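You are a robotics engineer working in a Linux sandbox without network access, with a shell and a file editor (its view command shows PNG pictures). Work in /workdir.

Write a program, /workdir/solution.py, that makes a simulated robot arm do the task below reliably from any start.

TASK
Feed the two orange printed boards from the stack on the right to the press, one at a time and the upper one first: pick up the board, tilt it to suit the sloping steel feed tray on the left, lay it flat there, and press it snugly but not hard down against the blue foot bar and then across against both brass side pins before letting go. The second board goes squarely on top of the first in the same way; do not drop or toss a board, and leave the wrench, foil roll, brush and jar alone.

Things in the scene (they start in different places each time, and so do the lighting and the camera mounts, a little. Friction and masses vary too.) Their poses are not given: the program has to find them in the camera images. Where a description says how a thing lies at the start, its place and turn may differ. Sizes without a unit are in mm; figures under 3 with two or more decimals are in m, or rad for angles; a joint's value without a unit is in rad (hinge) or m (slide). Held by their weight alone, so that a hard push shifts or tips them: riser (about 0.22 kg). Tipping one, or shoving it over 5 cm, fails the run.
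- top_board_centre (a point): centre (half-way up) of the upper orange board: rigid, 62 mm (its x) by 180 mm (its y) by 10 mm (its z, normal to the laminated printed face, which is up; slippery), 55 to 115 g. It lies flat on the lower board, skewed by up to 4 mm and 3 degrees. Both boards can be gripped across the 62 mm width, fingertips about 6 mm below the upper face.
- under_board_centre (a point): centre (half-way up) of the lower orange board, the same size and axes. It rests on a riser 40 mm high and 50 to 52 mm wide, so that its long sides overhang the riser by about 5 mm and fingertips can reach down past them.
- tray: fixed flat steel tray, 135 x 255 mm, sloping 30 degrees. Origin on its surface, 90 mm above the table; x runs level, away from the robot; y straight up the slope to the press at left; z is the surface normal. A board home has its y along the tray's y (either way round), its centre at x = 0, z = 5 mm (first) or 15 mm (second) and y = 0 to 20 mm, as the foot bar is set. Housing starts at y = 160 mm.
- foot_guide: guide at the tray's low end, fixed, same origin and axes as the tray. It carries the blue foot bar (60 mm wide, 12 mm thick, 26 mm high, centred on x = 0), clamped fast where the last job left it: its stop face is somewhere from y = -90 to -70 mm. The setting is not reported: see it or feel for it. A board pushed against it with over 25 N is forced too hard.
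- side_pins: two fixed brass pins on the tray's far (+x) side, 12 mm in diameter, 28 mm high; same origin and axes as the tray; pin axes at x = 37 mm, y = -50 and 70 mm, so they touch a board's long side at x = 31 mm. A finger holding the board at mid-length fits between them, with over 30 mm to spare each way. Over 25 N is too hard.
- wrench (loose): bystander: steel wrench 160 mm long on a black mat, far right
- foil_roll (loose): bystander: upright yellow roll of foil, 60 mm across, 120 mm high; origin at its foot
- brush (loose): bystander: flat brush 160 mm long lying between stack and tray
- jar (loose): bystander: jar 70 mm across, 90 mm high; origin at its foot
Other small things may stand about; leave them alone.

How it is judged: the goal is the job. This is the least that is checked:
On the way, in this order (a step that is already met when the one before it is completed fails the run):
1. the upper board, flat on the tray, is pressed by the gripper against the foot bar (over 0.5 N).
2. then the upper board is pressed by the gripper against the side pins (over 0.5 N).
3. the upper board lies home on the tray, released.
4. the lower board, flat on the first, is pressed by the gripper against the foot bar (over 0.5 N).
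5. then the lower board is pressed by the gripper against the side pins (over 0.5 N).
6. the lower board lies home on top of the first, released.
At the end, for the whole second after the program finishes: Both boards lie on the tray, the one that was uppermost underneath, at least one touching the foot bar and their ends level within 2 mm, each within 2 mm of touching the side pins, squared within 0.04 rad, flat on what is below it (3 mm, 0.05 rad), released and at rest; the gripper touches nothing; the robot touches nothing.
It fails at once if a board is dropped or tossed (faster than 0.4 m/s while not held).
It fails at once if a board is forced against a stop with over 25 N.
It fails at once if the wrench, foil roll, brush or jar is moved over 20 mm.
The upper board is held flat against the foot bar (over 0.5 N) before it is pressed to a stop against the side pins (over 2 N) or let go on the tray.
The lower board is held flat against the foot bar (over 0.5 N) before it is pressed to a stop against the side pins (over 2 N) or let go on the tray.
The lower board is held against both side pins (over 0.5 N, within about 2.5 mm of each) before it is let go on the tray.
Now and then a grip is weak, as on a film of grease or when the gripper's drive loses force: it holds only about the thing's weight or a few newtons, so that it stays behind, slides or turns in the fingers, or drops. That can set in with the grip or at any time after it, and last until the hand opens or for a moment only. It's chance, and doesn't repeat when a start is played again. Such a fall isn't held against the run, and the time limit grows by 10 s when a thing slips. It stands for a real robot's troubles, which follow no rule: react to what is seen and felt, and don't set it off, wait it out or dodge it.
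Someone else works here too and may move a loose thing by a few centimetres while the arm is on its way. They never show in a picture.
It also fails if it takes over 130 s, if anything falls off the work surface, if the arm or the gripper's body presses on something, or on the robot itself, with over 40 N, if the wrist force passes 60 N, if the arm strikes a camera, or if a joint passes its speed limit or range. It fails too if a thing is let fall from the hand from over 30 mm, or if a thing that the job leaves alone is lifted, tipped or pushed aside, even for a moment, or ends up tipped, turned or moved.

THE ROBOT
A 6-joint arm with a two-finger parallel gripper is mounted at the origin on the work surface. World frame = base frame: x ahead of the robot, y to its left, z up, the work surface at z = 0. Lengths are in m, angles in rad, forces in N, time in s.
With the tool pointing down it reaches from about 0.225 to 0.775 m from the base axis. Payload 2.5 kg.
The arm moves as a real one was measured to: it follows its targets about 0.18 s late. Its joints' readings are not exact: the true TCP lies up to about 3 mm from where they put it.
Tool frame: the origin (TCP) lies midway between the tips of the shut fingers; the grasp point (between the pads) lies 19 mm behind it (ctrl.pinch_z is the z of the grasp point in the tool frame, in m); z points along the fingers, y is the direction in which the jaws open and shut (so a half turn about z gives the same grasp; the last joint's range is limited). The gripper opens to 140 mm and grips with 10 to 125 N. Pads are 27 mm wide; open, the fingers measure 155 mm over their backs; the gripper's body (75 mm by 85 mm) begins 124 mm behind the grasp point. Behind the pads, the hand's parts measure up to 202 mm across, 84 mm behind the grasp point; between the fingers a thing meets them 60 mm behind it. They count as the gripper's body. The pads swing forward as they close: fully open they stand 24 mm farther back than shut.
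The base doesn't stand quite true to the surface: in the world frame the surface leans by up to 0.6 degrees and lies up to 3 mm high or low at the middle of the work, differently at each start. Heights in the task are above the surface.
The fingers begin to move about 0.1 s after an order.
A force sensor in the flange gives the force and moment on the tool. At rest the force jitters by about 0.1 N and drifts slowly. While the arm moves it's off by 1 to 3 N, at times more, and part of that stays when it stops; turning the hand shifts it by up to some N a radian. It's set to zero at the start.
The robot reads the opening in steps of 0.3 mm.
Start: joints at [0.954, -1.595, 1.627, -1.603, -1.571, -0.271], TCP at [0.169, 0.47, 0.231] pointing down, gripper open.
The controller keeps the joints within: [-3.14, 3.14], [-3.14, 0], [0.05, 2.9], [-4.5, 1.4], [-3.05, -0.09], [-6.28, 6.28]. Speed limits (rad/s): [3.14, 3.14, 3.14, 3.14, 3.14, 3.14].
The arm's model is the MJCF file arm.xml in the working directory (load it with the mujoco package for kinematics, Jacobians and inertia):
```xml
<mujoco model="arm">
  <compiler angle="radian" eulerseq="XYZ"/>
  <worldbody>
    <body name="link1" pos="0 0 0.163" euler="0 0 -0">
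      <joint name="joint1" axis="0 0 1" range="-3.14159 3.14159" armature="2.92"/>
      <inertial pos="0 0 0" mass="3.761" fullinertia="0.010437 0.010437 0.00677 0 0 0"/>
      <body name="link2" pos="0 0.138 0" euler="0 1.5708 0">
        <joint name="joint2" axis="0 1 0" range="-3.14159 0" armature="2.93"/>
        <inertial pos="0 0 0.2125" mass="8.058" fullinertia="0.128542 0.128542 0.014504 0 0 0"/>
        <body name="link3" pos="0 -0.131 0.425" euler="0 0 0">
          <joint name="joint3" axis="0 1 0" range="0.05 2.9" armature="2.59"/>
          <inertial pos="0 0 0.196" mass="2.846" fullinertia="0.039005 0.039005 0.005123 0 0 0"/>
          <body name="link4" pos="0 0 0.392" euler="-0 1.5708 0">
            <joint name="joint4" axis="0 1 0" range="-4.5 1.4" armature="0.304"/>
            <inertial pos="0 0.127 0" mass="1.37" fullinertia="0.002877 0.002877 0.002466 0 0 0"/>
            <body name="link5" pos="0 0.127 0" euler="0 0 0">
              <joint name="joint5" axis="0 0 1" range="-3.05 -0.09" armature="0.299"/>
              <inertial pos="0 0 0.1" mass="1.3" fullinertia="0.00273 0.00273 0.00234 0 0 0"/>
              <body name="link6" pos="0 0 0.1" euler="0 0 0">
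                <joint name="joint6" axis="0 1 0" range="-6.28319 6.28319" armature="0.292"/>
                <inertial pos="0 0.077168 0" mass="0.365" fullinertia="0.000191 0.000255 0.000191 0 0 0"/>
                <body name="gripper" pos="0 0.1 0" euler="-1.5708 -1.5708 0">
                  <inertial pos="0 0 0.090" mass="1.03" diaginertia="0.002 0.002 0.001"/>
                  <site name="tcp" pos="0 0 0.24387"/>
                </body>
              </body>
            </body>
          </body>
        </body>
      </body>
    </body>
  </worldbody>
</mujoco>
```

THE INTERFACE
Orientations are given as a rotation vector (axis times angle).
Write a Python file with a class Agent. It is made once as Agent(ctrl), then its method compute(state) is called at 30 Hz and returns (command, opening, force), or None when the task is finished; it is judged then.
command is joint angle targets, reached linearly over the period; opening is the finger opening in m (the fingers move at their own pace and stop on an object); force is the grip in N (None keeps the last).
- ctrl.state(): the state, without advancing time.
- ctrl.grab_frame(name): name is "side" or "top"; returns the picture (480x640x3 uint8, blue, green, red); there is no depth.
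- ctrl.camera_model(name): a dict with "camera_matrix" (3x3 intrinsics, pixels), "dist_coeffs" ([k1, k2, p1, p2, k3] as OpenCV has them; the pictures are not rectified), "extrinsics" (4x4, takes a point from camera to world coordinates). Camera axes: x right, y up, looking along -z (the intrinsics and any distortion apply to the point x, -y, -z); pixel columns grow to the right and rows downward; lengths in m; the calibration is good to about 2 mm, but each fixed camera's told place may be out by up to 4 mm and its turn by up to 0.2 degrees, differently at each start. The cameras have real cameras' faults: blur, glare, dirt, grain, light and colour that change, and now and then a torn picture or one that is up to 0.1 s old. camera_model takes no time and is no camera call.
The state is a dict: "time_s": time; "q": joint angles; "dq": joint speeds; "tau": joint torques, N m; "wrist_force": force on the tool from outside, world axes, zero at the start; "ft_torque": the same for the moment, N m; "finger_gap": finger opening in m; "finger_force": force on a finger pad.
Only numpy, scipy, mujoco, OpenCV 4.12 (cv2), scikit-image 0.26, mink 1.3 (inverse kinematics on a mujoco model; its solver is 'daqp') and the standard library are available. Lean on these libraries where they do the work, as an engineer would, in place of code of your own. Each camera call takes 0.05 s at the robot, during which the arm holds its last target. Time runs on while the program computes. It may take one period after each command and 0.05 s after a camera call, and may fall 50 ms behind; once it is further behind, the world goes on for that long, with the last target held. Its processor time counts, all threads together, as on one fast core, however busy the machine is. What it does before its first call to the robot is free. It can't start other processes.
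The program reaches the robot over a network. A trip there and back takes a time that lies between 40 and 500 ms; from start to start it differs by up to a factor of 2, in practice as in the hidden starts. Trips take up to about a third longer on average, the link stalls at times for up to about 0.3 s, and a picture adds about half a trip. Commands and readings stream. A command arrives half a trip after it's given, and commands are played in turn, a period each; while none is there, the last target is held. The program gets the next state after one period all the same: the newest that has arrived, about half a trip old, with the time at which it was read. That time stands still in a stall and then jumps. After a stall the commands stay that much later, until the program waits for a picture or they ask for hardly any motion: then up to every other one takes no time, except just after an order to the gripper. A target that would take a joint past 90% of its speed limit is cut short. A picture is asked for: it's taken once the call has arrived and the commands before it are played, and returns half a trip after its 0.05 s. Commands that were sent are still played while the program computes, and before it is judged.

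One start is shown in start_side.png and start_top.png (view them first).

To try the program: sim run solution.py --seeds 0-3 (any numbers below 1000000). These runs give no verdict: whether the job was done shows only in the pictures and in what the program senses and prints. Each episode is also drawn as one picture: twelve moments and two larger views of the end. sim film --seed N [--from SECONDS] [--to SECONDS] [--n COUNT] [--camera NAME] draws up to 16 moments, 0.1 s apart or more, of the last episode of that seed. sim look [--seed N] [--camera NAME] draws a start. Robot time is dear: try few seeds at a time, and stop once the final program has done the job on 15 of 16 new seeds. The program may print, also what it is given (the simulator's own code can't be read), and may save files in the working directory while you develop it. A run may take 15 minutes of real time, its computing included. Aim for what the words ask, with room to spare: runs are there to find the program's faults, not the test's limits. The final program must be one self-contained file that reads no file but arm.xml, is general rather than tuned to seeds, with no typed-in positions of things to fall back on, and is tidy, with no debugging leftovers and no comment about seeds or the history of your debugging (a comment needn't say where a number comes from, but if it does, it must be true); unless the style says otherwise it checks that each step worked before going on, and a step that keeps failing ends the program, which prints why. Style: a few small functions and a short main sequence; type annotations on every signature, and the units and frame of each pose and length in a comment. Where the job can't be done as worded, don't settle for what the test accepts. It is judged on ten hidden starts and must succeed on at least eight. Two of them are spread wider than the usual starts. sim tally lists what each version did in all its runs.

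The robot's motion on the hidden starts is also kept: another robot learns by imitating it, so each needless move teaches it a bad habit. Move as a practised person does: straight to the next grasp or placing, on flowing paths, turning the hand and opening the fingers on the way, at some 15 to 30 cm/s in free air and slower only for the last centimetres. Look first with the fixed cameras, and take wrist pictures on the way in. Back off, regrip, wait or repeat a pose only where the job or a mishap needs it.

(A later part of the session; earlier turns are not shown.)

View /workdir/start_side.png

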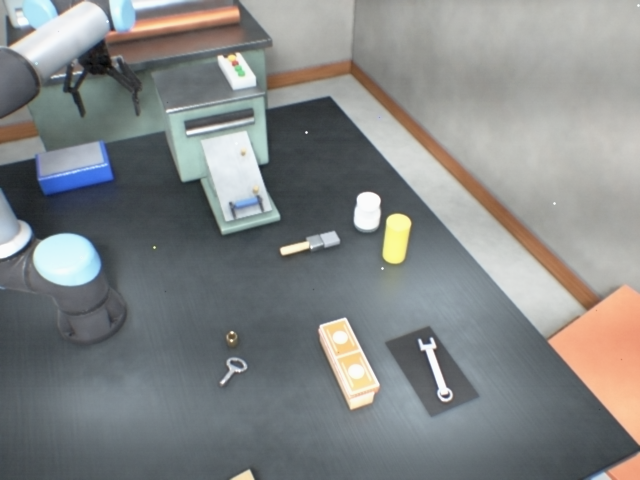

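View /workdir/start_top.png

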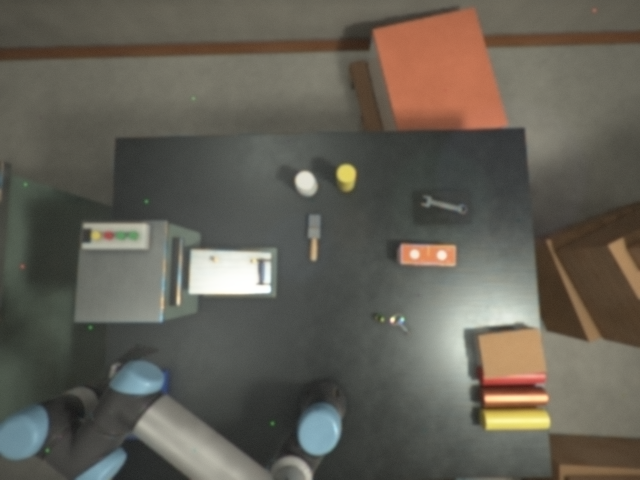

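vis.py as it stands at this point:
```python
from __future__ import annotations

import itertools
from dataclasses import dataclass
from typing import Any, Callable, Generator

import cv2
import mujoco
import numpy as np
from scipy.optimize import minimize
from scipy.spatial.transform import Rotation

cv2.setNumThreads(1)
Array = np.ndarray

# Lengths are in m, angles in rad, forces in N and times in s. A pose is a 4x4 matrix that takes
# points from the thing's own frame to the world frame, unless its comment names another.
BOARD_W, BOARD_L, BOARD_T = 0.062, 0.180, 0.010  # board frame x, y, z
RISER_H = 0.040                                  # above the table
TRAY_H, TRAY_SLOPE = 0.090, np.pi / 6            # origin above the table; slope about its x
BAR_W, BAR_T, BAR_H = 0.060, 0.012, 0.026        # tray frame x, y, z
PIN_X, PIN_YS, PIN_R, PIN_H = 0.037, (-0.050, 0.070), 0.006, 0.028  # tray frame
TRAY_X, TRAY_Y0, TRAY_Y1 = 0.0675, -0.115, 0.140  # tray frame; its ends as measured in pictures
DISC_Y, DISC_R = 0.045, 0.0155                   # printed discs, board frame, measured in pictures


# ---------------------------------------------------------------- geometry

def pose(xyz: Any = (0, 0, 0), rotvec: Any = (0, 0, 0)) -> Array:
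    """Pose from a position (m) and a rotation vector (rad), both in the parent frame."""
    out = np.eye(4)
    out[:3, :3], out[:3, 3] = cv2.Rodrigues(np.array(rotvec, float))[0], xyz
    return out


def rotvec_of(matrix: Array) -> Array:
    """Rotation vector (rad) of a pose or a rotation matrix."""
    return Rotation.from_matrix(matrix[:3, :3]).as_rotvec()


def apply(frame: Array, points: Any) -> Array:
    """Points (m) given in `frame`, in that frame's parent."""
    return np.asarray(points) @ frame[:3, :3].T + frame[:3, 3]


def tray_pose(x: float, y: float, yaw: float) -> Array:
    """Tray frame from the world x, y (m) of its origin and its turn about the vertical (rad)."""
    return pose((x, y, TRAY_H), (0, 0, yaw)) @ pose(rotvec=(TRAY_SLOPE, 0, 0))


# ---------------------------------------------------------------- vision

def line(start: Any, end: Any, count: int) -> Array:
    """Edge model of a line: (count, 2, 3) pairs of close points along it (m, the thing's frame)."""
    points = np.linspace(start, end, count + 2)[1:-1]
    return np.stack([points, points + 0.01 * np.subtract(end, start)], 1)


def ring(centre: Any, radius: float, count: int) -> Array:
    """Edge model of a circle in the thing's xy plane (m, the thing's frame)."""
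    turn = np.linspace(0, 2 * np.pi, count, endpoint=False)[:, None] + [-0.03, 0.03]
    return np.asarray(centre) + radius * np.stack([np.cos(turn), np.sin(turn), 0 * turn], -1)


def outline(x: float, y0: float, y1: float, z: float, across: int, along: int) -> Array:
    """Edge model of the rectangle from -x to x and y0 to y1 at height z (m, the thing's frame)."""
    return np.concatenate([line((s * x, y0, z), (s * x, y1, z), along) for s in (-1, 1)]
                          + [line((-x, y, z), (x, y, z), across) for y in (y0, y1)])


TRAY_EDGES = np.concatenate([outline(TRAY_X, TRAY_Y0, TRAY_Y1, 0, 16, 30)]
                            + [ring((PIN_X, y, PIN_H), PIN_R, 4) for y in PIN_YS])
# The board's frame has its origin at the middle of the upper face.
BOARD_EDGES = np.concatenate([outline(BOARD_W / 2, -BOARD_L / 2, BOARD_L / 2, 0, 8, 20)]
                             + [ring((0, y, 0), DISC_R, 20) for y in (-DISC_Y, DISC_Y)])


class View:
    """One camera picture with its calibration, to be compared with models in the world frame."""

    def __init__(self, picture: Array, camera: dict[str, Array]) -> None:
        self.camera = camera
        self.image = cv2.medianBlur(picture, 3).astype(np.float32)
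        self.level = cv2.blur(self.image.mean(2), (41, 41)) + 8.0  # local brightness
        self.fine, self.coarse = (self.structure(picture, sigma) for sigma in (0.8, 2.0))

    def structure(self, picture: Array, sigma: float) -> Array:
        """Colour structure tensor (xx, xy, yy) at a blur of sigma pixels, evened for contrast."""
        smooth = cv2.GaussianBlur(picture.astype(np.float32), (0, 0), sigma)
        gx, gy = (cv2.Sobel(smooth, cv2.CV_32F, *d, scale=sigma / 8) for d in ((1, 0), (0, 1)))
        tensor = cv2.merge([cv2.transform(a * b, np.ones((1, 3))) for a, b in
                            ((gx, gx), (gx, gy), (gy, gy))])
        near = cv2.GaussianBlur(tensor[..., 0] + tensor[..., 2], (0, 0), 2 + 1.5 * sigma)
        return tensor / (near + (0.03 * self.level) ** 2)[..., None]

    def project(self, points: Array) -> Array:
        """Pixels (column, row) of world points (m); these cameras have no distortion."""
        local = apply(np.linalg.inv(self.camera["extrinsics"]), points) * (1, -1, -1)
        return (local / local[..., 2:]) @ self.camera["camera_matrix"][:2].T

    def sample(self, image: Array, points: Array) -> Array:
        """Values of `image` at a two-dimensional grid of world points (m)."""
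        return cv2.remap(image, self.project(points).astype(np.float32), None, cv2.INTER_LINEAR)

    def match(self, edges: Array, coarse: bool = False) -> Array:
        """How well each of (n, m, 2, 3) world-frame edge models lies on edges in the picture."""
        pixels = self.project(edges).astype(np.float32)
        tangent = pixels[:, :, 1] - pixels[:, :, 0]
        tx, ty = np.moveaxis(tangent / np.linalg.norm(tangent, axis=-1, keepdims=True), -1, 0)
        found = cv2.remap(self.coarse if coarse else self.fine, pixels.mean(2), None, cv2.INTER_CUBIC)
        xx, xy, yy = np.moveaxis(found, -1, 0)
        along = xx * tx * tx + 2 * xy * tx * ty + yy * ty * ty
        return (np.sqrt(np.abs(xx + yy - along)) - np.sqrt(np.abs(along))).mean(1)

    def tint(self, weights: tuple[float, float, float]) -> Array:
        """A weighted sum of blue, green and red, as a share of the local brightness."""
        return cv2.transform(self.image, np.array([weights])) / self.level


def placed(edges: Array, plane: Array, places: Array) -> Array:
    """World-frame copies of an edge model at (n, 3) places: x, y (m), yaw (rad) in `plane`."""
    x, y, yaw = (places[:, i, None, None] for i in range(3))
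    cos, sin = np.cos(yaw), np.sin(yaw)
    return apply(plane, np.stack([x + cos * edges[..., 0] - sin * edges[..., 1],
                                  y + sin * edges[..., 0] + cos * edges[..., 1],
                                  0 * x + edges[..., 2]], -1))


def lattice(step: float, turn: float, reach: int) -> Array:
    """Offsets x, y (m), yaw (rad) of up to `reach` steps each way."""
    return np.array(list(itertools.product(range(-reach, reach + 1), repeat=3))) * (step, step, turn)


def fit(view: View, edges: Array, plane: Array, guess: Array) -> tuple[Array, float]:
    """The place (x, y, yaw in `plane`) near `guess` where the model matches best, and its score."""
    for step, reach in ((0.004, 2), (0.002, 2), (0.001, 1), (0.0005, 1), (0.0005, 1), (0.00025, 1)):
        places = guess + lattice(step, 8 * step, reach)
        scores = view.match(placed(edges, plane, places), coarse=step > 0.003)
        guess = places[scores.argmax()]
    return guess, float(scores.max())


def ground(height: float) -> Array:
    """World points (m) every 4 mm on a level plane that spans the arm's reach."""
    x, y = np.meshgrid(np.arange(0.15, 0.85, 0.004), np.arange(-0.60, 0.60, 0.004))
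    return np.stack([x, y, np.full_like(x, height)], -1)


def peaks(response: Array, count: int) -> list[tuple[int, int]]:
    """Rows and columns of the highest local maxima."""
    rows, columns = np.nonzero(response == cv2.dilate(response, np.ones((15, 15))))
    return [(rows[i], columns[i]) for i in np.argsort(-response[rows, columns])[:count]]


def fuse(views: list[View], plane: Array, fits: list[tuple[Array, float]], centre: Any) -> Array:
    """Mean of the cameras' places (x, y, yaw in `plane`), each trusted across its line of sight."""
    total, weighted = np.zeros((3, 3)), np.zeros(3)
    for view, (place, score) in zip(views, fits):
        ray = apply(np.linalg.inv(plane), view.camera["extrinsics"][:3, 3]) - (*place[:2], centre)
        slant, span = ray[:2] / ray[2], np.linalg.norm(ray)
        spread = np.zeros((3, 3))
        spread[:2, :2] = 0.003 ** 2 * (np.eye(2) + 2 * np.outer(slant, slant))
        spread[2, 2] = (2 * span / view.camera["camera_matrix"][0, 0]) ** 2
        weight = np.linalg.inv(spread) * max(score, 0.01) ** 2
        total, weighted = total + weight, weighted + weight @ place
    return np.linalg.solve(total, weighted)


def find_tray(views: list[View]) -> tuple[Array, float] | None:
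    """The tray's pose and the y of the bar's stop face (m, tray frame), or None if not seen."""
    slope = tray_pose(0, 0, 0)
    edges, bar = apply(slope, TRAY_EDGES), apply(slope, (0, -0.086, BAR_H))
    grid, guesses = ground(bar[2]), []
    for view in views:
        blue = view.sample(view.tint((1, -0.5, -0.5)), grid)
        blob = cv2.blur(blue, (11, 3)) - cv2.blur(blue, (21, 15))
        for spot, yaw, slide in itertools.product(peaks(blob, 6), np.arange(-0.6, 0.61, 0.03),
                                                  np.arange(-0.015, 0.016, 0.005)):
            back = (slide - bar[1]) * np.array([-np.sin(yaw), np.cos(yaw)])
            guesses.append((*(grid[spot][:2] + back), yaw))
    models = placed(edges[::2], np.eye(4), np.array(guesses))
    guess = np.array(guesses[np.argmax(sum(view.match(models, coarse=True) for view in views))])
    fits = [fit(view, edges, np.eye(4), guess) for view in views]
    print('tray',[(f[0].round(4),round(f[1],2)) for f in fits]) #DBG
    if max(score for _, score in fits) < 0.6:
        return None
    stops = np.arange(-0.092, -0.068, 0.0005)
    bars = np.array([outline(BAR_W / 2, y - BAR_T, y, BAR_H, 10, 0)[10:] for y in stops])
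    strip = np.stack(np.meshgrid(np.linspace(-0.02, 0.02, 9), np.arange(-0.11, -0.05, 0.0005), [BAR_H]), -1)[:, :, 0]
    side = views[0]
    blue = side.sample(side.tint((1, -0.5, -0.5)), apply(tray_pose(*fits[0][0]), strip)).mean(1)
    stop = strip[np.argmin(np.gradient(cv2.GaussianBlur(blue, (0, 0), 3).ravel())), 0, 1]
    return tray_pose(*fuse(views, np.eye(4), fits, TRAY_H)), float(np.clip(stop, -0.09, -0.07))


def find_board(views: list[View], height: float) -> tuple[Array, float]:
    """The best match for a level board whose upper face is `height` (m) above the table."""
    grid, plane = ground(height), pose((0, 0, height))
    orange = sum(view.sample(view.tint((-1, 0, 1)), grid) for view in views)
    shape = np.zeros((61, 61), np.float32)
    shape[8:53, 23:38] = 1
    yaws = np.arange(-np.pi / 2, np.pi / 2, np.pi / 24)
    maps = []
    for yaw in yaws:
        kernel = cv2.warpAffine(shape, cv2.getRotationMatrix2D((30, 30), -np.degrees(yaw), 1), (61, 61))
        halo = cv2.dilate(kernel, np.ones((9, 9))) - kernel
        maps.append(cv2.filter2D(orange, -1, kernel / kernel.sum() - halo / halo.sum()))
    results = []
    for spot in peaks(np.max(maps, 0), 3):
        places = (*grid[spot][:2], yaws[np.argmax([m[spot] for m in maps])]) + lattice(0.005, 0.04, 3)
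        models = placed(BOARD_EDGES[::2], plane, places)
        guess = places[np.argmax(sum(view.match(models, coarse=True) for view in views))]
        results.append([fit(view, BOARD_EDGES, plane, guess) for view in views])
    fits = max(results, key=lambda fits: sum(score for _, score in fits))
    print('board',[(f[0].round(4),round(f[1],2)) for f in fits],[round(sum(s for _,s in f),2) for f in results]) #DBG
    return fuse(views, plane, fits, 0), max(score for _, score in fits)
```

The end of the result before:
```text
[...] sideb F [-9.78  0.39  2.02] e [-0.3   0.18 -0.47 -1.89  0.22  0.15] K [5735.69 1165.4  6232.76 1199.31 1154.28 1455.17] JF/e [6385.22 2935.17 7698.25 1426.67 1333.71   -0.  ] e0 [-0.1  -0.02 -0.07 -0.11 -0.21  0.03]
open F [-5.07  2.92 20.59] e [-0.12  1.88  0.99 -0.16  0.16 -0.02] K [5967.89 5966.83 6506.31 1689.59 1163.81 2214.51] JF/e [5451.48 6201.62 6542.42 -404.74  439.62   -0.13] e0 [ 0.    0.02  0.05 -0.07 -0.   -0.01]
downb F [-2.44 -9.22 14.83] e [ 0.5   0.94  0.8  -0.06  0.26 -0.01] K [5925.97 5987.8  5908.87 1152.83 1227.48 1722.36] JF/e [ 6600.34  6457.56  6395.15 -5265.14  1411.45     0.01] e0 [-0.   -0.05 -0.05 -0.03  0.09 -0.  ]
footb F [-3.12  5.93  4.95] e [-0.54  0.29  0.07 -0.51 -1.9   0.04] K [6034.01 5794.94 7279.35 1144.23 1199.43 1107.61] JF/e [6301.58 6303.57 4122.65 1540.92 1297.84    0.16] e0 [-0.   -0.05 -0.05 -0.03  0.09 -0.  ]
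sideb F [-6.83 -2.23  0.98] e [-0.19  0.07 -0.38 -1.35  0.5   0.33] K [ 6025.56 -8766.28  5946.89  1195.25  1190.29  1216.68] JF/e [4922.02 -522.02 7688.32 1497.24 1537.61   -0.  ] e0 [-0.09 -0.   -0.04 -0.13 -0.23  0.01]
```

```bash
cd /workdir; cat > solution.py <<'E'
"""Feed two printed boards from their stack to the sloping tray of a press.

The fixed cameras place the stack and the tray to within some millimetres, by matching edge models
to the pictures. The rest is felt: the height of the stack, the tray, the foot bar and the pins.

Lengths are in m, angles in rad, forces in N and times in s. A pose is a 4x4 matrix that takes
points from a thing's own frame to the world frame, unless its comment names another. A board's
frame has its origin at the middle of its upper face. Steps that take time are generators, which
yield once per control period.
"""
from __future__ import annotations

import itertools
from collections import deque
from dataclasses import dataclass
from typing import Any, Generator

import cv2
import mink
import mujoco
import numpy as np
from scipy.interpolate import BSpline
from scipy.spatial.transform import Rotation

cv2.setNumThreads(1)
Array = np.ndarray
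Step = Generator[None, None, Any]

# The things' shapes (m).
BOARD_W, BOARD_L, BOARD_T = 0.062, 0.180, 0.010     # board frame x, y, z
DISC_Y, DISC_R = 0.045, 0.0155                      # printed discs, board frame, from pictures
STACK_H = 0.040 + 2 * BOARD_T                       # upper face of the stack above the table
TRAY_H, TRAY_SLOPE = 0.090, np.pi / 6               # origin above the table; slope (rad)
TRAY_X, TRAY_Y0, TRAY_Y1 = 0.0675, -0.115, 0.140    # edges, tray frame; the ends from pictures
BAR_H, STOP_RANGE = 0.026, (-0.090, -0.070)         # height and y of the stop face, tray frame
PIN_X, PIN_YS, PIN_R, PIN_H = 0.037, (-0.050, 0.070), 0.006, 0.028  # tray frame
HOUSING_CORNER = (-0.125, 0.160, 0.0)               # nearest the robot, tray frame; x from pictures

# The robot.
PERIOD = 1 / 30
SERVO_STIFFNESS = np.array([6000, 6000, 6000, 1200, 1200, 1200])  # N m/rad, measured
CONTACT_GIVE = 2.5e-5                               # m/N, of pads and board, measured
TIP_BACK = 0.003                                    # m from tips to TCP at board width, measured
GRIP_DEPTH = 0.006 + TIP_BACK                       # m of the TCP below a held board's upper face
GRIP_FORCE = 30.0
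PROBE_GAP, OPEN_GAP, SHUT_GAP = 0.020, 0.088, 0.045  # finger openings (m)
CRUISE_Z = 0.205                                    # m, world; a tilted board clears the foil roll
LOOKOUT_RADIUS = 0.29                               # m from the base axis; hides none of the work
HOVER = 0.040                                       # m from tray to a board that clears the stops
MAX_MISHAPS = 5


class Mishap(Exception):
    """A step did not work; the board has to be found and taken again."""


class Failure(Exception):
    """The job cannot go on."""


# ---------------------------------------------------------------- geometry

def pose(xyz: Any = (0, 0, 0), rotvec: Any = (0, 0, 0)) -> Array:
    """Pose from a position (m) and a rotation vector (rad), both in the parent frame."""
    out = np.eye(4)
    out[:3, :3], out[:3, 3] = cv2.Rodrigues(np.array(rotvec, float))[0], xyz
    return out


def turn_between(start: Array, end: Array) -> Array:
    """World-frame rotation vector (rad) from one pose to another."""
    return Rotation.from_matrix(end[:3, :3] @ start[:3, :3].T).as_rotvec()


def apply(frame: Array, points: Any) -> Array:
    """Points (m) given in `frame`, in that frame's parent."""
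    return np.asarray(points) @ frame[:3, :3].T + frame[:3, 3]


def within(frame: Array, thing: Array) -> Array:
    """Position (m) in `frame` of the origin of the pose `thing`."""
    return (thing[:3, 3] - frame[:3, 3]) @ frame[:3, :3]


def facing(board: Array, hand: Array) -> Array:
    """Tool pose at a board's origin, jaws across its width, the way round nearest to `hand`."""
    down = [pose(rotvec=np.pi * np.array([1, side, 0]) / np.sqrt(2)) for side in (1, -1)]
    return min((board @ turn for turn in down),
               key=lambda tool: np.linalg.norm(turn_between(hand, tool)))


def above(frame: Array, height: float) -> Array:
    """World point (m) at `height` straight over a pose."""
    return np.append(frame[:2, 3], height)


# ---------------------------------------------------------------- vision

def line(start: Any, end: Any, count: int) -> Array:
    """Edge model of a line: (count, 2, 3) pairs of close points on it (m, the thing's frame)."""
    points = np.linspace(start, end, count + 2)[1:-1]
    return np.stack([points, points + 0.01 * np.subtract(end, start)], 1)


def ring(centre: Any, radius: float, count: int) -> Array:
    """Edge model of a circle parallel to the xy plane (m, the thing's frame)."""
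    turn = np.linspace(0, 2 * np.pi, count, endpoint=False)[:, None] + [-0.03, 0.03]
    return np.asarray(centre) + radius * np.stack([np.cos(turn), np.sin(turn), 0 * turn], -1)


def outline(x: float, y0: float, y1: float, across: int, along: int) -> list[Array]:
    """Edge models of the sides of the rectangle -x to x by y0 to y1 (m, the thing's frame)."""
    return ([line((side, y0, 0), (side, y1, 0), along) for side in (-x, x)]
            + [line((-x, y, 0), (x, y, 0), across) for y in (y0, y1)])


TRAY_EDGES = np.concatenate(outline(TRAY_X, TRAY_Y0, TRAY_Y1, 16, 30)
                            + [ring((PIN_X, y, PIN_H), PIN_R, 4) for y in PIN_YS])
BOARD_EDGES = np.concatenate(outline(BOARD_W / 2, -BOARD_L / 2, BOARD_L / 2, 8, 20)
                             + [ring((0, y, 0), DISC_R, 20) for y in (-DISC_Y, DISC_Y)])
# What the side camera sees of a board with the hand over it, at the tray: the down-slope half.
LOW_HALF_EDGES = np.concatenate([BOARD_EDGES[BOARD_EDGES[:, 0, 1] < 0],
                                 line((-0.025, 0, 0), (0.025, 0, 0), 4)])
BLUE, ORANGE = (1, -0.5, -0.5), (-1, 0, 1)  # weights of blue, green and red
SEEN = 0.55                                 # least match that counts as seeing a thing


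class View:
    """A camera's picture with its calibration, to be compared with models in the world frame."""

    def __init__(self, picture: Array, camera: dict[str, Array]) -> None:
        self.matrix, self.frame = camera["camera_matrix"], camera["extrinsics"]
        self.image = cv2.medianBlur(picture, 3).astype(np.float32)
        self.level = cv2.blur(self.image.mean(2), (41, 41)) + 8.0  # local brightness
        self.fine, self.coarse = (self.structure(picture, sigma) for sigma in (0.8, 2.0))

    def structure(self, picture: Array, sigma: float) -> Array:
        """Colour structure tensor (xx, xy, yy) at a blur of sigma pixels, evened for contrast."""
        smooth = cv2.GaussianBlur(picture.astype(np.float32), (0, 0), sigma)
        gx, gy = (cv2.Sobel(smooth, cv2.CV_32F, *d, scale=sigma / 8) for d in ((1, 0), (0, 1)))
        tensor = cv2.merge([cv2.transform(product, np.ones((1, 3)))
                            for product in (gx * gx, gx * gy, gy * gy)])
        near = cv2.GaussianBlur(tensor[..., 0] + tensor[..., 2], (0, 0), 2 + 1.5 * sigma)
        return tensor / (near + (0.03 * self.level) ** 2)[..., None]

    def project(self, points: Array) -> Array:
        """Pixels (column, row) of world points (m); these cameras have no distortion."""
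        onto = self.matrix @ np.diag([1, -1, -1]) @ np.linalg.inv(self.frame)[:3]
        pixels = cv2.transform(points.reshape(1, -1, 3), onto).reshape(points.shape)
        return (pixels[..., :2] / pixels[..., 2:]).astype(np.float32)

    def tint(self, weights: tuple[float, float, float], grid: Array) -> Array:
        """Strength of a colour, as a share of the local brightness, on a grid of world points."""
        image = cv2.transform(self.image, np.array([weights], float)) / self.level
        return cv2.remap(image, self.project(grid), None, cv2.INTER_LINEAR)

    def match(self, edges: Array, poses: Array, coarse: bool) -> Array:
        """How well an edge model lies on edges in the picture, at each of (n, 4, 4) poses."""
        points = edges.reshape(-1, 3) @ poses[:, :3, :3].transpose(0, 2, 1) + poses[:, None, :3, 3]
        pixels = self.project(points)
        first, second = pixels[:, ::2], pixels[:, 1::2]
        tx, ty = np.moveaxis(second - first, -1, 0)
        tensor = self.coarse if coarse else self.fine
        xx, xy, yy = np.moveaxis(cv2.remap(tensor, (first + second) / 2, None, cv2.INTER_CUBIC), -1, 0)
        along = (xx * tx * tx + 2 * xy * tx * ty + yy * ty * ty) / (tx * tx + ty * ty + 1e-9)
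        return (np.sqrt(np.abs(xx + yy - along)) - np.sqrt(np.abs(along))).mean(1)


def span(reach: float, step: float) -> Array:
    """Values from -reach to reach."""
    return np.arange(-reach, reach + step / 2, step)


def nudges(x: Any = (0,), y: Any = (0,), z: Any = (0,),
           pitch: Any = (0,), roll: Any = (0,), yaw: Any = (0,)) -> Array:
    """Local poses (n, 4, 4) for every combination of shifts (m) and turns about x, y, z (rad)."""
    values = np.array(list(itertools.product(x, y, z, yaw, pitch, roll)), float)
    out = np.tile(np.eye(4), (len(values), 1, 1))
    out[:, :3, :3] = Rotation.from_euler("ZXY", values[:, 3:]).as_matrix()
    out[:, :3, 3] = values[:, :3]
    return out


def best(views: list[View], edges: Array, poses: Array, coarse: bool = True) -> tuple[Array, float]:
    """The one of `poses` that the views match best on average, and that match."""
    scores = np.mean([view.match(edges, poses, coarse) for view in views], 0)
    return poses[scores.argmax()], float(scores.max())


def fit(view: View, edges: Array, guess: Array) -> tuple[Array, float]:
    """The best pose near `guess` and in its xy plane, and its match."""
    for step, count in ((4e-3, 2), (2e-3, 2), (1e-3, 1), (5e-4, 1), (5e-4, 1), (2.5e-4, 1)):
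        shifts = span(count * step, step)
        guess, score = best([view], edges, guess @ nudges(shifts, shifts, yaw=8 * shifts), step > 3e-3)
    return guess, score


def fuse(views: list[View], fits: list[tuple[Array, float]]) -> Array:
    """Mean of the views' poses in one plane, each trusted most across its line of sight."""
    plane, total, weighted = fits[0][0], np.zeros((3, 3)), np.zeros(3)
    for view, (found, score) in zip(views, fits):
        ray = within(plane, view.frame)
        slant = ray[:2] / ray[2]
        spread = np.diag([0.003, 0.003, 2 * np.linalg.norm(ray) / view.matrix[0, 0]]) ** 2
        spread[:2, :2] += 0.004 ** 2 * np.outer(slant, slant)
        weight = np.linalg.inv(spread) * max(score, 0.01) ** 2
        place = np.append(within(plane, found)[:2], turn_between(plane, found) @ plane[:3, 2])
        total, weighted = total + weight, weighted + weight @ place
    x, y, yaw = np.linalg.solve(total, weighted)
    return plane @ pose((x, y, 0), (0, 0, yaw))


def ground(height: float) -> Array:
    """World points (m), every 4 mm, of a level plane over the arm's reach ahead."""
    return np.stack(np.meshgrid(np.arange(0.15, 0.85, 0.004), span(0.6, 0.004), height), -1)[:, :, 0]


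def peaks(response: Array, count: int) -> list[tuple[int, int]]:
    """Rows and columns of the highest local maxima."""
    rows, columns = np.nonzero(response == cv2.dilate(response, np.ones((15, 15))))
    return [(rows[i], columns[i]) for i in np.argsort(-response[rows, columns])[:count]]


@dataclass
class Tray:
    frame: Array                # pose from both cameras
    seen: Array                 # pose as the side camera alone has it
    stop: float                 # y of the bar's stop face (m, tray frame)
    home: Array | None = None   # tool pose in which the first board was felt to be home


@dataclass
class Board:
    seen: Array                 # pose as the side camera alone has it
    offset: Array               # from there to where the hand will find it (m, world)
    felt: bool = False          # whether its height has been felt

    def frame(self) -> Array:
        """Pose for the hand to go by."""
        return pose(self.offset) @ self.seen


def find_tray(views: list[View]) -> Tray | None:
    """The tray, sought around whatever looks like the blue bar; the side view comes first."""
    slope = pose(rotvec=(TRAY_SLOPE, 0, 0))
    edges, (_, bar_y, bar_z) = apply(slope, TRAY_EDGES), apply(slope, (0, np.mean(STOP_RANGE), BAR_H))
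    grid, guesses = ground(TRAY_H + bar_z), []
    around = nudges(yaw=span(0.6, 0.03))[:, None] @ nudges(y=span(0.02, 0.005) - bar_y, z=[-bar_z])
    for view in views:
        blue = view.tint(BLUE, grid)
        for spot in peaks(cv2.blur(blue, (11, 3)) - cv2.blur(blue, (21, 15)), 6):
            guesses.append(pose(grid[spot]) @ around.reshape(-1, 4, 4))
    guess, _ = best(views, edges[::2], np.concatenate(guesses))
    fits = [fit(view, edges, guess) for view in views]
    if fits[0][1] < 0.9 or fits[1][1] < 0.45:
        return None
    seen = fits[0][0] @ slope
    ys = np.arange(STOP_RANGE[0] - 0.01, STOP_RANGE[1] + 0.01, 0.0005)
    strip = np.stack(np.meshgrid(span(0.02, 0.005), ys, BAR_H), -1)[:, :, 0]
    blue = cv2.GaussianBlur(views[0].tint(BLUE, apply(seen, strip)), (0, 0), 3).mean(1)
    return Tray(fuse(views, fits) @ slope, seen, np.clip(ys[np.gradient(blue).argmin()], *STOP_RANGE))


def orange_patches(views: list[View], height: float, count: int) -> list[Array]:
    """Rough level poses, at `height` (m), of the orange patches shaped most like a board."""
    grid = ground(height)
    orange = sum(view.tint(ORANGE, grid) for view in views)
    shape = np.zeros((61, 61), np.float32)
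    shape[8:53, 23:38] = 1
    yaws, maps = np.arange(-90, 90, 7.5), []
    for yaw in yaws:
        face = cv2.warpAffine(shape, cv2.getRotationMatrix2D((30, 30), -yaw, 1), shape.shape)
        rim = cv2.dilate(face, np.ones((9, 9))) - face
        maps.append(cv2.filter2D(orange, -1, face / face.sum() - rim / rim.sum()))
    return [pose(grid[spot], (0, 0, np.radians(yaws[np.argmax([m[spot] for m in maps])])))
            for spot in peaks(np.max(maps, 0), count)]


def sight(views: list[View], guess: Array) -> tuple[Board, float]:
    """The board near `guess` and in its plane, and the views' mean match."""
    around = nudges(span(0.015, 0.005), span(0.015, 0.005), yaw=span(0.12, 0.04))
    guess, _ = best(views, BOARD_EDGES[::2], guess @ around)
    fits = [fit(view, BOARD_EDGES, guess) for view in views]
    seen = fits[0][0]
    return Board(seen, (fuse(views, fits) - seen)[:3, 3]), float(np.mean([s for _, s in fits]))


def find_stack(views: list[View]) -> Board | None:
    """The upper board of the stack."""
    board, score = max((sight(views, patch) for patch in orange_patches(views, STACK_H, 3)),
                       key=lambda found: found[1])
    return board if score > 0.75 else None


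def find_boards(views: list[View]) -> list[Board]:
    """Every board in sight, however it lies, the clearest first."""
    eye, found = views[1].frame[:3, 3], []
    tilts = nudges(pitch=span(0.6, 0.1), roll=span(0.5, 0.25), yaw=span(0.1, 0.1))
    for patch in orange_patches(views[1:], STACK_H, 4):
        ray = (eye - patch[:3, 3]) / (eye[2] - STACK_H)
        guess, _ = best(views, BOARD_EDGES[::2], np.concatenate(
            [pose(ray * (z - STACK_H)) @ patch @ tilts for z in np.arange(0.01, 0.14, 0.006)]))
        for step in (4e-3, 4e-3, 2e-3, 2e-3, 1e-3, 1e-3):
            shifts = span(step, step)
            around = nudges(shifts, shifts, shifts, 12 * shifts, 20 * shifts, 8 * shifts)
            guess, _ = best(views, BOARD_EDGES, guess @ around, step > 3e-3)
        found.append(sight(views, guess))
    print('boards', [(b.seen[:3, 3].round(3), b.seen[:3, 2].round(2), round(s, 2)) for b, s in found])  #DBG
    return [board for board, score in sorted(found, key=lambda f: -f[1]) if score > SEEN]


# ---------------------------------------------------------------- the arm

class Arm:
    """The robot's targets and readings, and the moves that the job is made of."""

    def __init__(self, ctrl: Any) -> None:
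        model = mujoco.MjModel.from_xml_path("arm.xml")
        self.aimed, self.sensed = mink.Configuration(model), mink.Configuration(model)
        self.task = mink.FrameTask("tcp", "site", position_cost=1.0, orientation_cost=0.3)
        self.limits = [mink.ConfigurationLimit(model)]
        self.ctrl = ctrl
        self.wrenches: deque[Array] = deque(maxlen=3)
        self.read(ctrl.state())
        self.aimed.update(self.state["q"])
        self.target = self.hand.copy()            # tool pose that is commanded
        self.opening = self.state["finger_gap"]   # finger opening that is commanded (m)

    def read(self, state: dict[str, Any]) -> None:
        """Take in a state: `hand` is the tool pose, `wrench` the force and moment (world)."""
        self.state = state
        self.sensed.update(state["q"])
        self.hand = self.sensed.get_transform_frame_to_world("tcp", "site").as_matrix()
        self.wrenches.append(np.concatenate([state["wrist_force"], state["ft_torque"]]))
        self.wrench = np.mean(self.wrenches, 0)

    def aim(self, target: Array) -> None:
        """Command a tool pose."""
        self.target = target
        self.task.set_target(mink.SE3.from_matrix(target))
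        for _ in range(2):
            speed = mink.solve_ik(self.aimed, [self.task], PERIOD, "daqp", 1e-5, limits=self.limits)
            self.aimed.integrate_inplace(speed, PERIOD)

    def look(self, name: str) -> View:
        """A fresh picture from the named camera."""
        return View(self.ctrl.grab_frame(name), self.ctrl.camera_model(name))

    def holding(self) -> bool:
        """Whether the fingers stand at a board's width."""
        return abs(self.state["finger_gap"] - BOARD_W) < 0.006

    def stiffness(self, direction: Array) -> float:
        """Force that the servos build up per metre of blocked travel along a world direction."""
        jacobian = self.hand[:3, :3] @ self.sensed.get_frame_jacobian("tcp", "site")[:3]
        return float(direction @ np.linalg.solve(jacobian / SERVO_STIFFNESS @ jacobian.T, direction))

    def wait(self, seconds: float) -> Step:
        """Hold the targets."""
        for _ in range(round(seconds / PERIOD)):
            yield

    def travel(self, goal: Array, via: Any = (), speed: float = 0.28, loaded: bool = False,
               opening: float | None = None) -> Step:
        """Move to a tool pose on a curve drawn by the world points `via` (m), at `speed` (m/s).

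        The hand turns, and goes to `opening` (m), in the middle of the way. If `loaded`, it brakes
        and raises Mishap once the board is gone.
        """
        start, turn = self.target, turn_between(self.target, goal)
        points, degree = np.array([start[:3, 3], *via, goal[:3, 3]]), min(2, len(via) + 1)
        knots = np.pad(np.linspace(0, 1, len(points) - degree + 1), degree, "edge")
        curve, u = BSpline(knots, points, degree), np.linspace(0, 1, 400)
        middle = np.clip((u - 0.15) / 0.7, 0, 1) if len(via) else u
        turned = middle ** 2 * (3 - 2 * middle)
        way = np.column_stack([curve(u), 0.2 * np.linalg.norm(turn) * turned])  # 0.2 m per rad
        length = np.append(0, np.cumsum(np.linalg.norm(np.diff(way, axis=0), axis=1)))
        done, pace, lost = 0.0, 0.0, False
        while done < length[-1] and not (lost and pace == 0):
            lost = lost or (loaded and not self.holding())
            allowed = min(speed, pace + 0.5 * PERIOD, np.sqrt(0.7 * (length[-1] - done)))
            pace = max(0.0, min(allowed, pace - 1.2 * PERIOD)) if lost else allowed
            done += pace * PERIOD
            target = pose(rotvec=turn * np.interp(done, length, turned)) @ start
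            target[:3, 3] = curve(np.interp(done, length, u))
            self.aim(target)
            if opening is not None and done > min(0.05, length[-1] / 2):
                self.opening = opening
            yield
        if lost:
            raise Mishap("the board slipped out of the fingers")

    def press(self, direction: Array, reach: float, rest: Array,
              felt: float, cap: float, keep: float) -> Step:
        """Creep up to `reach` (m) along a world direction; return whether something was met.

        Contact is a force of `felt` beyond the free wrench `rest`, and is then eased to `keep`.
        The target never leads the hand by more than what builds up the force `cap`, so that no
        delay of the link can make the push harder than that.
        """
        start, stiffness = self.target, self.stiffness(direction)
        sent, waited = 0.0, 0.0
        while waited < 1.5:
            gone = direction @ (self.hand - start)[:3, 3]
            force = direction @ (rest - self.wrench)[:3]
            if force > felt and (gone > 0.0005 or waited > 1.0):
                ease = keep / stiffness - (force - keep) * CONTACT_GIVE
                self.aim(pose(direction * (gone + ease)) @ start)
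                return True
            ahead = max(sent, min(sent + 0.008 * PERIOD, gone + cap / stiffness, reach))
            waited = waited + PERIOD if ahead - sent < 1e-5 else 0.0
            sent = ahead
            self.aim(pose(direction * sent) @ start)
            yield
        return False

    def set_fingers(self, opening: float) -> Step:
        """Move the fingers to `opening` (m), slowly enough not to knock a board."""
        count = int(abs(opening - self.opening) / (0.08 * PERIOD)) + 1
        for self.opening in np.linspace(self.opening, opening, count + 1)[1:]:
            yield

    def grip(self) -> Step:
        """Close the fingers; return whether they press firmly on a board."""
        yield from self.set_fingers(SHUT_GAP)
        for _ in range(round(1.3 / PERIOD)):
            if self.holding() and self.state["finger_force"] > 0.6 * GRIP_FORCE:
                return True
            yield
        return False

    def release(self) -> Step:
        """Open the fingers and see that they have let go."""
        self.opening = BOARD_W - 0.004
        yield from self.set_fingers(BOARD_W + 0.016)
        for _ in range(round(3 / PERIOD)):
            if self.state["finger_gap"] > BOARD_W + 0.002:
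                return
            yield
        raise Failure("the fingers do not open")


# ---------------------------------------------------------------- the job

def survey(arm: Arm) -> tuple[Tray, Board]:
    """Find the tray and the upper board."""
    for _ in range(4):
        views = [arm.look("side"), arm.look("top")]
        tray, board = find_tray(views), find_stack(views)
        if tray and board:
            return tray, board
    raise Failure("the cameras do not show the " + ("stack" if tray else "tray"))


def way_to(arm: Arm, tray: Tray, goal: Array) -> list[Array]:
    """World points (m) that draw the empty hand's way to a tool pose, clear of press and foil."""
    start, end = arm.target[:3, 3], goal[:3, 3]
    if np.linalg.norm((end - start)[:2]) < 0.06:
        return [end - goal[:3, 2] * min(0.03, np.linalg.norm(end - start) / 2)]
    via = [end - goal[:3, 2] * (CRUISE_Z - 0.02 - end[2])]
    if start[2] < CRUISE_Z - 0.03:
        return [start - arm.target[:3, 2] * (CRUISE_Z - start[2]), *via]
    heading = (end - start)[:2] / np.linalg.norm((end - start)[:2])
    left, corner = np.array([-heading[1], heading[0]]), apply(tray.frame, HOUSING_CORNER)[:2]
    if heading @ (corner - start[:2]) > 0 and 0 < left @ (corner - start[:2]) < 0.12:
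        return [np.append(corner - 0.14 * left, start[2]), *via]
    return [(start + via[0]) / 2, *via]


def reach(arm: Arm, tray: Tray, board: Board) -> Step:
    """Bring the hand over a board, see where it lies now, and return that picture."""
    around = nudges(span(0.06, 0.005), span(0.06, 0.005), yaw=span(0.35, 0.07))
    for _ in range(4):
        goal = facing(board.frame() @ pose((0, 0, 0.009)), arm.target)
        yield from arm.travel(goal, way_to(arm, tray, goal),
                              opening=OPEN_GAP if board.felt else PROBE_GAP)
        view = arm.look("side")
        seen, score = fit(view, BOARD_EDGES, best([view], BOARD_EDGES[::2], board.seen @ around)[0])
        print('reach', within(board.seen, seen).round(4), turn_between(board.seen, seen).round(3), round(score, 2))  #DBG
        if score > 0.4:
            moved, board.seen = np.linalg.norm(within(board.seen, seen)), seen
            if moved < 0.008:
                return view
    raise Mishap("the board is not where it was seen")


def pick(arm: Arm, board: Board) -> Step:
    """From just over a board, feel its height if that is not known, and grip it."""
    if not board.felt:
        normal = board.seen[:3, 2]
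        yield from arm.wait(0.2)
        if not (yield from arm.press(-normal, 0.024, arm.wrench, felt=3, cap=28, keep=0)):
            raise Mishap("no board was felt under the fingertips")
        board.offset = board.offset + normal * within(board.frame(), arm.target)[2]
        board.felt = True
        print('offset', board.offset.round(4))  #DBG
        yield from arm.travel(facing(board.frame() @ pose((0, 0, 0.003)), arm.target))
        arm.opening = OPEN_GAP
        yield from arm.wait(0.4)
    goal = facing(board.frame() @ pose((0, 0, -GRIP_DEPTH)), arm.target)
    yield from arm.travel(goal, [goal[:3, 3] - 0.012 * goal[:3, 2]], speed=0.06)
    for _ in range(2):
        if (yield from arm.grip()):
            return
        yield from arm.set_fingers(OPEN_GAP)
    raise Mishap("the fingers got no firm hold")


def carry(arm: Arm, tray: Tray, level: int) -> Step:
    """Take the held board to just over the tray; return its place there (m, tray frame)."""
    place = np.array([-0.006, tray.stop + BOARD_L / 2 + 0.009, HOVER + BOARD_T])
    frame = tray.frame.copy()
    if tray.home is not None:
        frame[:3, :3] = tray.home[:3, :3]
        frame = tray.frame @ pose(place - (0, 0, GRIP_DEPTH))
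        frame[:3, :3] = facing(tray.home, tray.frame)[:3, :3]
    else:
        frame = tray.frame @ pose(place - (0, 0, GRIP_DEPTH))
    goal = facing(frame, arm.target)
    start, normal = arm.target[:3, 3], tray.frame[:3, 2]
    if np.linalg.norm(goal[:3, 3] - start) < 0.07:
        via = [start + normal * (normal @ (goal[:3, 3] - start))]
    else:
        via = [above(arm.target, CRUISE_Z), goal[:3, 3] + normal * (CRUISE_Z - goal[2, 3]) / normal[2]]
    yield from arm.travel(goal, via, speed=0.25, loaded=True)
    yield from arm.wait(0.2)
    for _ in range(3):
        view = arm.look("side")
        around = nudges(span(0.012, 0.004), span(0.06, 0.004))
        guess, _ = best([view], LOW_HALF_EDGES, tray.seen @ pose(place) @ around)
        seen, score = fit(view, LOW_HALF_EDGES, guess)
        print('hover', (within(tray.seen, seen) - place).round(4), turn_between(tray.seen, seen).round(3), round(score, 2))  #DBG
        yield
        if not arm.holding():
            raise Mishap("the board slipped out of the fingers")
        if score > SEEN:
            return within(tray.seen, seen)
    return place


def square(arm: Arm, tray: Tray, rest: Array) -> Step:
    """Turn the board about the pin that it touches until both pins bear; return if they do."""
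    across, _, normal = tray.frame[:3, :3].T
    yield from arm.wait(0.5)
    for _ in range(round(4 / PERIOD)):
        load = arm.wrench - rest
        force, hand_y = -across @ load[:3], within(tray.frame, arm.hand)[1]
        centre = hand_y + normal @ load[3:] / max(force, 1.0)  # y of the push (m, tray frame)
        if _ % 5 == 0: print(f'sq {force:.1f} {centre:.3f}', end='; ')  #DBG
        if force < 3:
            arm.aim(pose(across * 0.001 * PERIOD) @ arm.target)
        elif PIN_YS[0] + 0.025 < centre < PIN_YS[1] - 0.025:
            print(f'square {force:.1f} {centre:.3f} {_}')  #DBG
            return True
        else:
            upper = centre > np.mean(PIN_YS)
            pin = tray.frame @ pose((PIN_X, PIN_YS[int(upper)], 0))
            turn = pose(rotvec=(0, 0, (0.012 if upper else -0.012) * PERIOD))
            arm.aim(pin @ turn @ np.linalg.inv(pin) @ arm.target)
        yield
    return False


def lay(arm: Arm, tray: Tray, level: int, place: Array) -> Step:
    """Lay the board held at `place` (m, tray frame) flat, press it to bar and pins, and let go."""
    across, up, normal = tray.frame[:3, :3].T
    rest = arm.wrench
    if tray.home is None:
        clear = np.array([0.006, 0.008, 0.011])  # m from pins, bar and tray
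        shift_x, drop = -place[0], HOVER - level * BOARD_T
    else:
        clear = np.array([0.004, 0.006, 0.004])
        shift_x, _, drop = (within(tray.frame, tray.home) - within(tray.frame, arm.target)) * (1, 1, -1)
        drop -= level * BOARD_T
    shift = np.array([shift_x, tray.stop + BOARD_L / 2 - place[1], -drop]) + clear * (-1, 1, 1)
    goal = pose(tray.frame[:3, :3] @ shift) @ arm.target
    yield from arm.travel(goal, [goal[:3, 3] - normal * shift[2] * 0.8], speed=0.08, loaded=True)
    for _ in range(3):
        p0 = within(tray.frame, arm.target)  #DBG
        flat = yield from arm.press(-normal, clear[2] + (0.014 if tray.home is None else 0.003), rest, felt=9, cap=24, keep=1)
        at_bar = yield from arm.press(-up, clear[1] + 0.009, rest, felt=4, cap=14, keep=2.5)
        at_pin = yield from arm.press(across, clear[0] + 0.009, rest, felt=4, cap=14, keep=5)
        print('lay', flat, at_bar, at_pin, 'err', (within(tray.frame, arm.target) - p0 + clear * (-1, 1, 1)).round(4))  #DBG
        if not arm.holding():
            raise Mishap("the board slipped out of the fingers")
        squared = at_pin and (yield from square(arm, tray, rest))
        print('load', ((arm.wrench - rest)[:3] @ tray.frame[:3, :3]).round(1), 'yaw', round(turn_between(goal, arm.target) @ normal, 4))  #DBG
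        yield from arm.release()
        if flat and at_bar and squared:
            if level == 0:
                tray.home = arm.target
            return
        print("The board gave way in the fingers; gripping it afresh.")
        if not (yield from arm.grip()):
            raise Mishap("the fingers got no firm hold")
        clear = np.array([0.004, 0.004, 0.002])
        yield from arm.travel(pose(tray.frame[:3, :3] @ (clear * (-1, 1, 1))) @ arm.target, loaded=True)
    raise Failure("the board cannot be pressed home")


def is_home(view: View, tray: Tray, level: int) -> bool:
    """Whether the side view shows a board at the bar and the pins."""
    home = tray.seen @ pose((0, tray.stop + BOARD_L / 2, (level + 1) * BOARD_T))
    seen, score = fit(view, BOARD_EDGES, home)
    print('home', within(home, seen).round(4), turn_between(home, seen).round(3), round(score, 2))  #DBG
    x, y, _ = within(home, seen)
    return score > 0.4 and abs(x) < 0.004 and abs(y) < 0.007


def search(arm: Arm, tray: Tray, stack: Board, level: int) -> Step:
    """Draw the hand back, and find the board that is to go on the tray next."""
    bearing = np.clip(np.arctan2(arm.target[1, 3], arm.target[0, 3]), -0.4, 0.1)
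    goal = facing(pose((LOOKOUT_RADIUS * np.cos(bearing), LOOKOUT_RADIUS * np.sin(bearing), CRUISE_Z)), arm.target)
    yield from arm.travel(goal, [above(arm.target, CRUISE_Z + 0.01)], opening=OPEN_GAP)
    for _ in range(3):
        boards = find_boards([arm.look("side"), arm.look("top")])
        if boards:
            return boards[0]
    raise Failure("the board is nowhere to be seen")


def feed_press(arm: Arm) -> Step:
    """The whole job."""
    tray, stack = survey(arm)
    board, level, mishaps = stack, 0, 0
    while level < 2:
        try:
            view = yield from reach(arm, tray, board)
            if level == 1:
                is_home(view, tray, 0)
            yield from pick(arm, board)
            place = yield from carry(arm, tray, level)
            yield from lay(arm, tray, level, place)
            level += 1
            board = Board(stack.seen @ pose((0, 0, -BOARD_T)), stack.offset, stack.felt)
        except Mishap as mishap:
            print(f"Board {level + 1}: {mishap}.")
            mishaps += 1
            if mishaps > MAX_MISHAPS:
                raise Failure("too many mishaps") from mishap
            board = yield from search(arm, tray, stack, level)
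    yield from arm.travel(pose(0.09 * tray.frame[:3, 2]) @ arm.target)
    is_home(arm.look("side"), tray, 1)


class Agent:
    """Runs the job, one period for each call of `compute`."""

    def __init__(self, ctrl: Any) -> None:
        self.arm = Arm(ctrl)
        self.job = feed_press(self.arm)

    def compute(self, state: dict[str, Any]) -> tuple[Array, float, float] | None:
        """Joint targets (rad), finger opening (m) and grip (N); None once the job has ended."""
        self.arm.read(state)
        try:
            next(self.job)
        except StopIteration:
            print("Both boards are home.")
            return None
        except Failure as failure:
            print(f"Stopped: {failure}.")
            return None
        return self.arm.aimed.q, float(self.arm.opening), GRIP_FORCE
E
python - <<'E'
t=open('/workdir/solution.py').read()
a=t.index("    frame = tray.frame.copy()");b=t.index("    start, normal = arm.target[:3, 3], tray.frame[:3, 2]")
t=t[:a]+"""    goal = facing(tray.frame @ pose(place - (0, 0, GRIP_DEPTH)) @ pose(rotvec=(0, 0, tray.skew)), arm.target)
"""+t[b:]
t=t.replace("    home: Array | None = None   # tool pose in which the first board was felt to be home\n","    home: Array | None = None   # tool pose in which the first board was felt to be home\n    skew: float = 0.0           # turn about the tray's z that squared it to the pins (rad)\n")
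t=t.replace("                tray.home = arm.target\n","                tray.home = arm.target\n                tray.skew = turn_between(facing(tray.frame, arm.target), arm.target) @ normal\n")
open('/workdir/solution.py','w').write(t)
E
cat > dev_tail.py <<'E'

import pickle, os, time, inspect
np.set_printoptions(suppress=True, linewidth=200)
_A = Agent
_look = Arm.look
def look(self, name):
    im = self.ctrl.grab_frame(name); cam = self.ctrl.camera_model(name)
    PICS.append((self.state['time_s'], name, im, cam, self.target.copy()))
    return View(im, cam)
Arm.look = look
PICS = []
class Agent(_A):
    log = []; tray = np.eye(4); mem = {}
    def compute(s, st):
        out = super().compute(st)
        g = s.job; names = []
        while g is not None and getattr(g, 'gi_frame', None):
            names.append(g.gi_frame.f_code.co_name)
            if 'tray' in g.gi_frame.f_locals: s.tray = g.gi_frame.f_locals['tray'].frame; s.trayobj = vars(g.gi_frame.f_locals['tray'])
            if 'level' in g.gi_frame.f_locals: s.level = g.gi_frame.f_locals['level']
            g = g.gi_yieldfrom
        tag = '.'.join(n[:4] for n in names[1:])
        s.log.append(dict(st, tag=tag, cmd=s.arm.target.copy(), T=s.arm.hand.copy(), gapc=s.arm.opening))
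        if out is None:
            f = f'/workdir/data/log{os.getpid()}_{int(time.time())%100000}.pkl'; print(f)
            pickle.dump(dict(log=s.log, pics=PICS, tray=s.tray, obj=getattr(s,'trayobj',None)), open(f, 'wb'))
            L=[l for l in s.log if l['tag'].startswith(('carr','lay.pres','lay.squa','lay.trav'))]
            w=[l for l in L if l['finger_force']<.6*GRIP_FORCE]
            if w: print('WEAK', len(w), w[0]['time_s'], w[0]['tag'], round(w[0]['finger_force'],1))
            return None
        return fault(s, st, tag, out)
def fault(s, st, tag, out): return out
E
cat > go.sh <<'E'
#!/bin/bash
# usage: go.sh seeds [fault file]
cd /workdir; cat solution.py dev_tail.py $2 > dev.py; sim run dev.py --seeds $1 > last.log
python - <<'P'
import re,os
t=open('last.log').read();print(t)
for b in re.split(r'\n(?=seed \d+:)',t):
    m=re.search(r'/workdir/data/log\S+',b)
    if m: os.replace(m[0],'data/run%s.pkl'%re.match(r'seed (\d+)',b)[1])
P
E
chmod +x go.sh; ./go.sh 2-5
```

```text
seed 2: ran (47.13 s, 0.44 s of it while the program computed)
  peaks (forces smoothed over 0.04 s; joint_speed as a share of its limit): {'wrist_N': 16.41, 'joint_speed': 0.22}
  printed:
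    reach [ 0.     -0.0012  0.    ] [0.    0.    0.008] 0.95
    offset [-0.0015 -0.0019 -0.0013]
    hover [ 0.0028 -0.0001  0.    ] [-0.001 -0.007  0.012] 1.2
    lay True True True err [-0.0021 -0.0009  0.0049]
    sq 6.3 0.057; sq 4.6 0.070; sq 4.6 0.072; sq 4.7 0.062; square 5.2 0.041 18
    load [-5.2  2.5  4.6] yaw 0.0072
    reach [ 0.0007 -0.      0.    ] [ 0.     0.    -0.026] 1.43
    home [-0.0054  0.0097 -0.    ] [-0.006 -0.037  0.064] 0.15
    hover [ 0.0035 -0.002   0.    ] [-0.    -0.001  0.002] 1.25
    lay True True True err [-0.0002 -0.0016 -0.    ]
    sq 6.9 -0.008; square 6.9 -0.008 0
    load [-6.9  2.6  5.6] yaw 0.0
    home [0.     0.0022 0.    ] [ 0.001  0.005 -0.009] 1.21
    Both boards are home.
    /workdir/data/log7415_17980.pkl
seed 3: ran (47.23 s, 0.43 s of it while the program computed)
  peaks (forces smoothed over 0.04 s; joint_speed as a share of its limit): {'wrist_N': 15.26, 'joint_speed': 0.26}
  printed:
    reach [-0.0005  0.0003  0.    ] [0.    0.    0.006] 0.67
    offset [ 0.0011  0.0014 -0.0033]
    hover [-0.0004  0.0014  0.    ] [ 0.    -0.005  0.009] 0.99
    lay True True True err [ 0.0005  0.0025 -0.0028]
    sq 6.9 -0.048; sq 5.6 -0.068; sq 5.4 -0.069; sq 5.7 -0.057; sq 6.2 -0.024; square 6.2 -0.024 20
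    load [-6.2  2.8  6.2] yaw -0.008
    reach [ 0.001  -0.0008  0.    ] [ 0.     0.    -0.046] 1.11
    home [ 0.0109 -0.0059 -0.    ] [-0.001  0.015 -0.026] 0.13
    hover [-0.001   0.0009  0.    ] [ 0.    -0.003  0.005] 1.03
    lay True True True err [-0.0002  0.0017  0.    ]
    sq 8.2 0.038; square 8.2 0.038 0
    load [-8.2  3.3  6.8] yaw 0.0
    home [-0.001   0.0012  0.    ] [ 0.    -0.002  0.003] 0.96
    Both boards are home.
    /workdir/data/log7414_17982.pkl
seed 4: ran (45.34 s, 0.45 s of it while the program computed)
  peaks (forces smoothed over 0.04 s; joint_speed as a share of its limit): {'wrist_N': 17.22, 'joint_speed': 0.26}
  printed:
    reach [0. 0. 0.] [0.    0.    0.002] 0.96
    offset [0.0006 0.0018 0.0034]
    hover [-0.0035 -0.0036  0.    ] [ 0.001  0.007 -0.012] 1.1
    lay True True True err [-0.0006 -0.0017  0.0032]
    sq 7.4 0.057; sq 5.8 0.065; sq 5.5 0.067; sq 5.8 0.059; square 6.0 0.044 18
    load [-6.   2.5  4.8] yaw 0.0072
    reach [ 0.0005 -0.002   0.    ] [0.    0.    0.008] 1.4
    home [ 0.0021  0.0021 -0.    ] [-0.004 -0.024  0.042] 0.55
    hover [-0.0028 -0.0041  0.    ] [ 0.002  0.009 -0.016] 1.07
    lay True True True err [-0.0005 -0.0019 -0.    ]
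    sq 6.2 -0.049; sq 4.6 -0.076; sq 4.2 -0.082; sq 4.5 -0.067; sq 5.4 -0.026; sq 5.3 -0.024; square 5.3 -0.024 25
    load [-5.3  2.   5.1] yaw -0.01
    home [-0.0002  0.0005 -0.    ] [ 0.002  0.009 -0.016] 0.95
    Both boards are home.
    /workdir/data/log7417_17985.pkl
seed 5: ran (49.3 s, 0.44 s of it while the program computed)
  peaks (forces smoothed over 0.04 s; joint_speed as a share of its limit): {'wrist_N': 16.38, 'joint_speed': 0.31}
  printed:
    reach [-0.0015 -0.0004  0.    ] [0.    0.    0.022] 0.77
    offset [ 0.0007  0.0011 -0.003 ]
    hover [-0.0021 -0.0014  0.    ] [-0.001 -0.007  0.012] 1.14
    lay True True True err [-0.0009 -0.0001  0.0032]
    sq 6.6 0.047; sq 5.0 0.055; sq 4.9 0.058; sq 5.0 0.045; square 5.1 0.042 16
    load [-5.1  3.6  4.2] yaw 0.0064
    reach [ 0.0014 -0.0028  0.    ] [ 0.     0.    -0.062] 1.1
    home [ 0.0046  0.006  -0.    ] [-0.003 -0.035  0.061] 0.32
    hover [-0.0014 -0.0021 -0.    ] [-0.001 -0.011  0.019] 1.15
    lay True True True err [-0.0001 -0.0005 -0.0001]
    sq 5.8 -0.053; sq 4.5 -0.073; sq 4.4 -0.073; sq 4.5 -0.057; square 5.5 -0.022 19
    load [-5.5  2.7  3.9] yaw -0.0076
    home [-0.0003  0.0018 -0.    ] [ 0.001  0.015 -0.026] 0.94
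    Both boards are home.
    /workdir/data/log7416_17985.pkl
seed 2 drawn, picture: /workdir/pics/film_23_2.png
seed 3 drawn, picture: /workdir/pics/film_23_3.png
seed 4 drawn, picture: /workdir/pics/film_23_4.png
seed 5 drawn, picture: /workdir/pics/film_23_5.png
4 run
```

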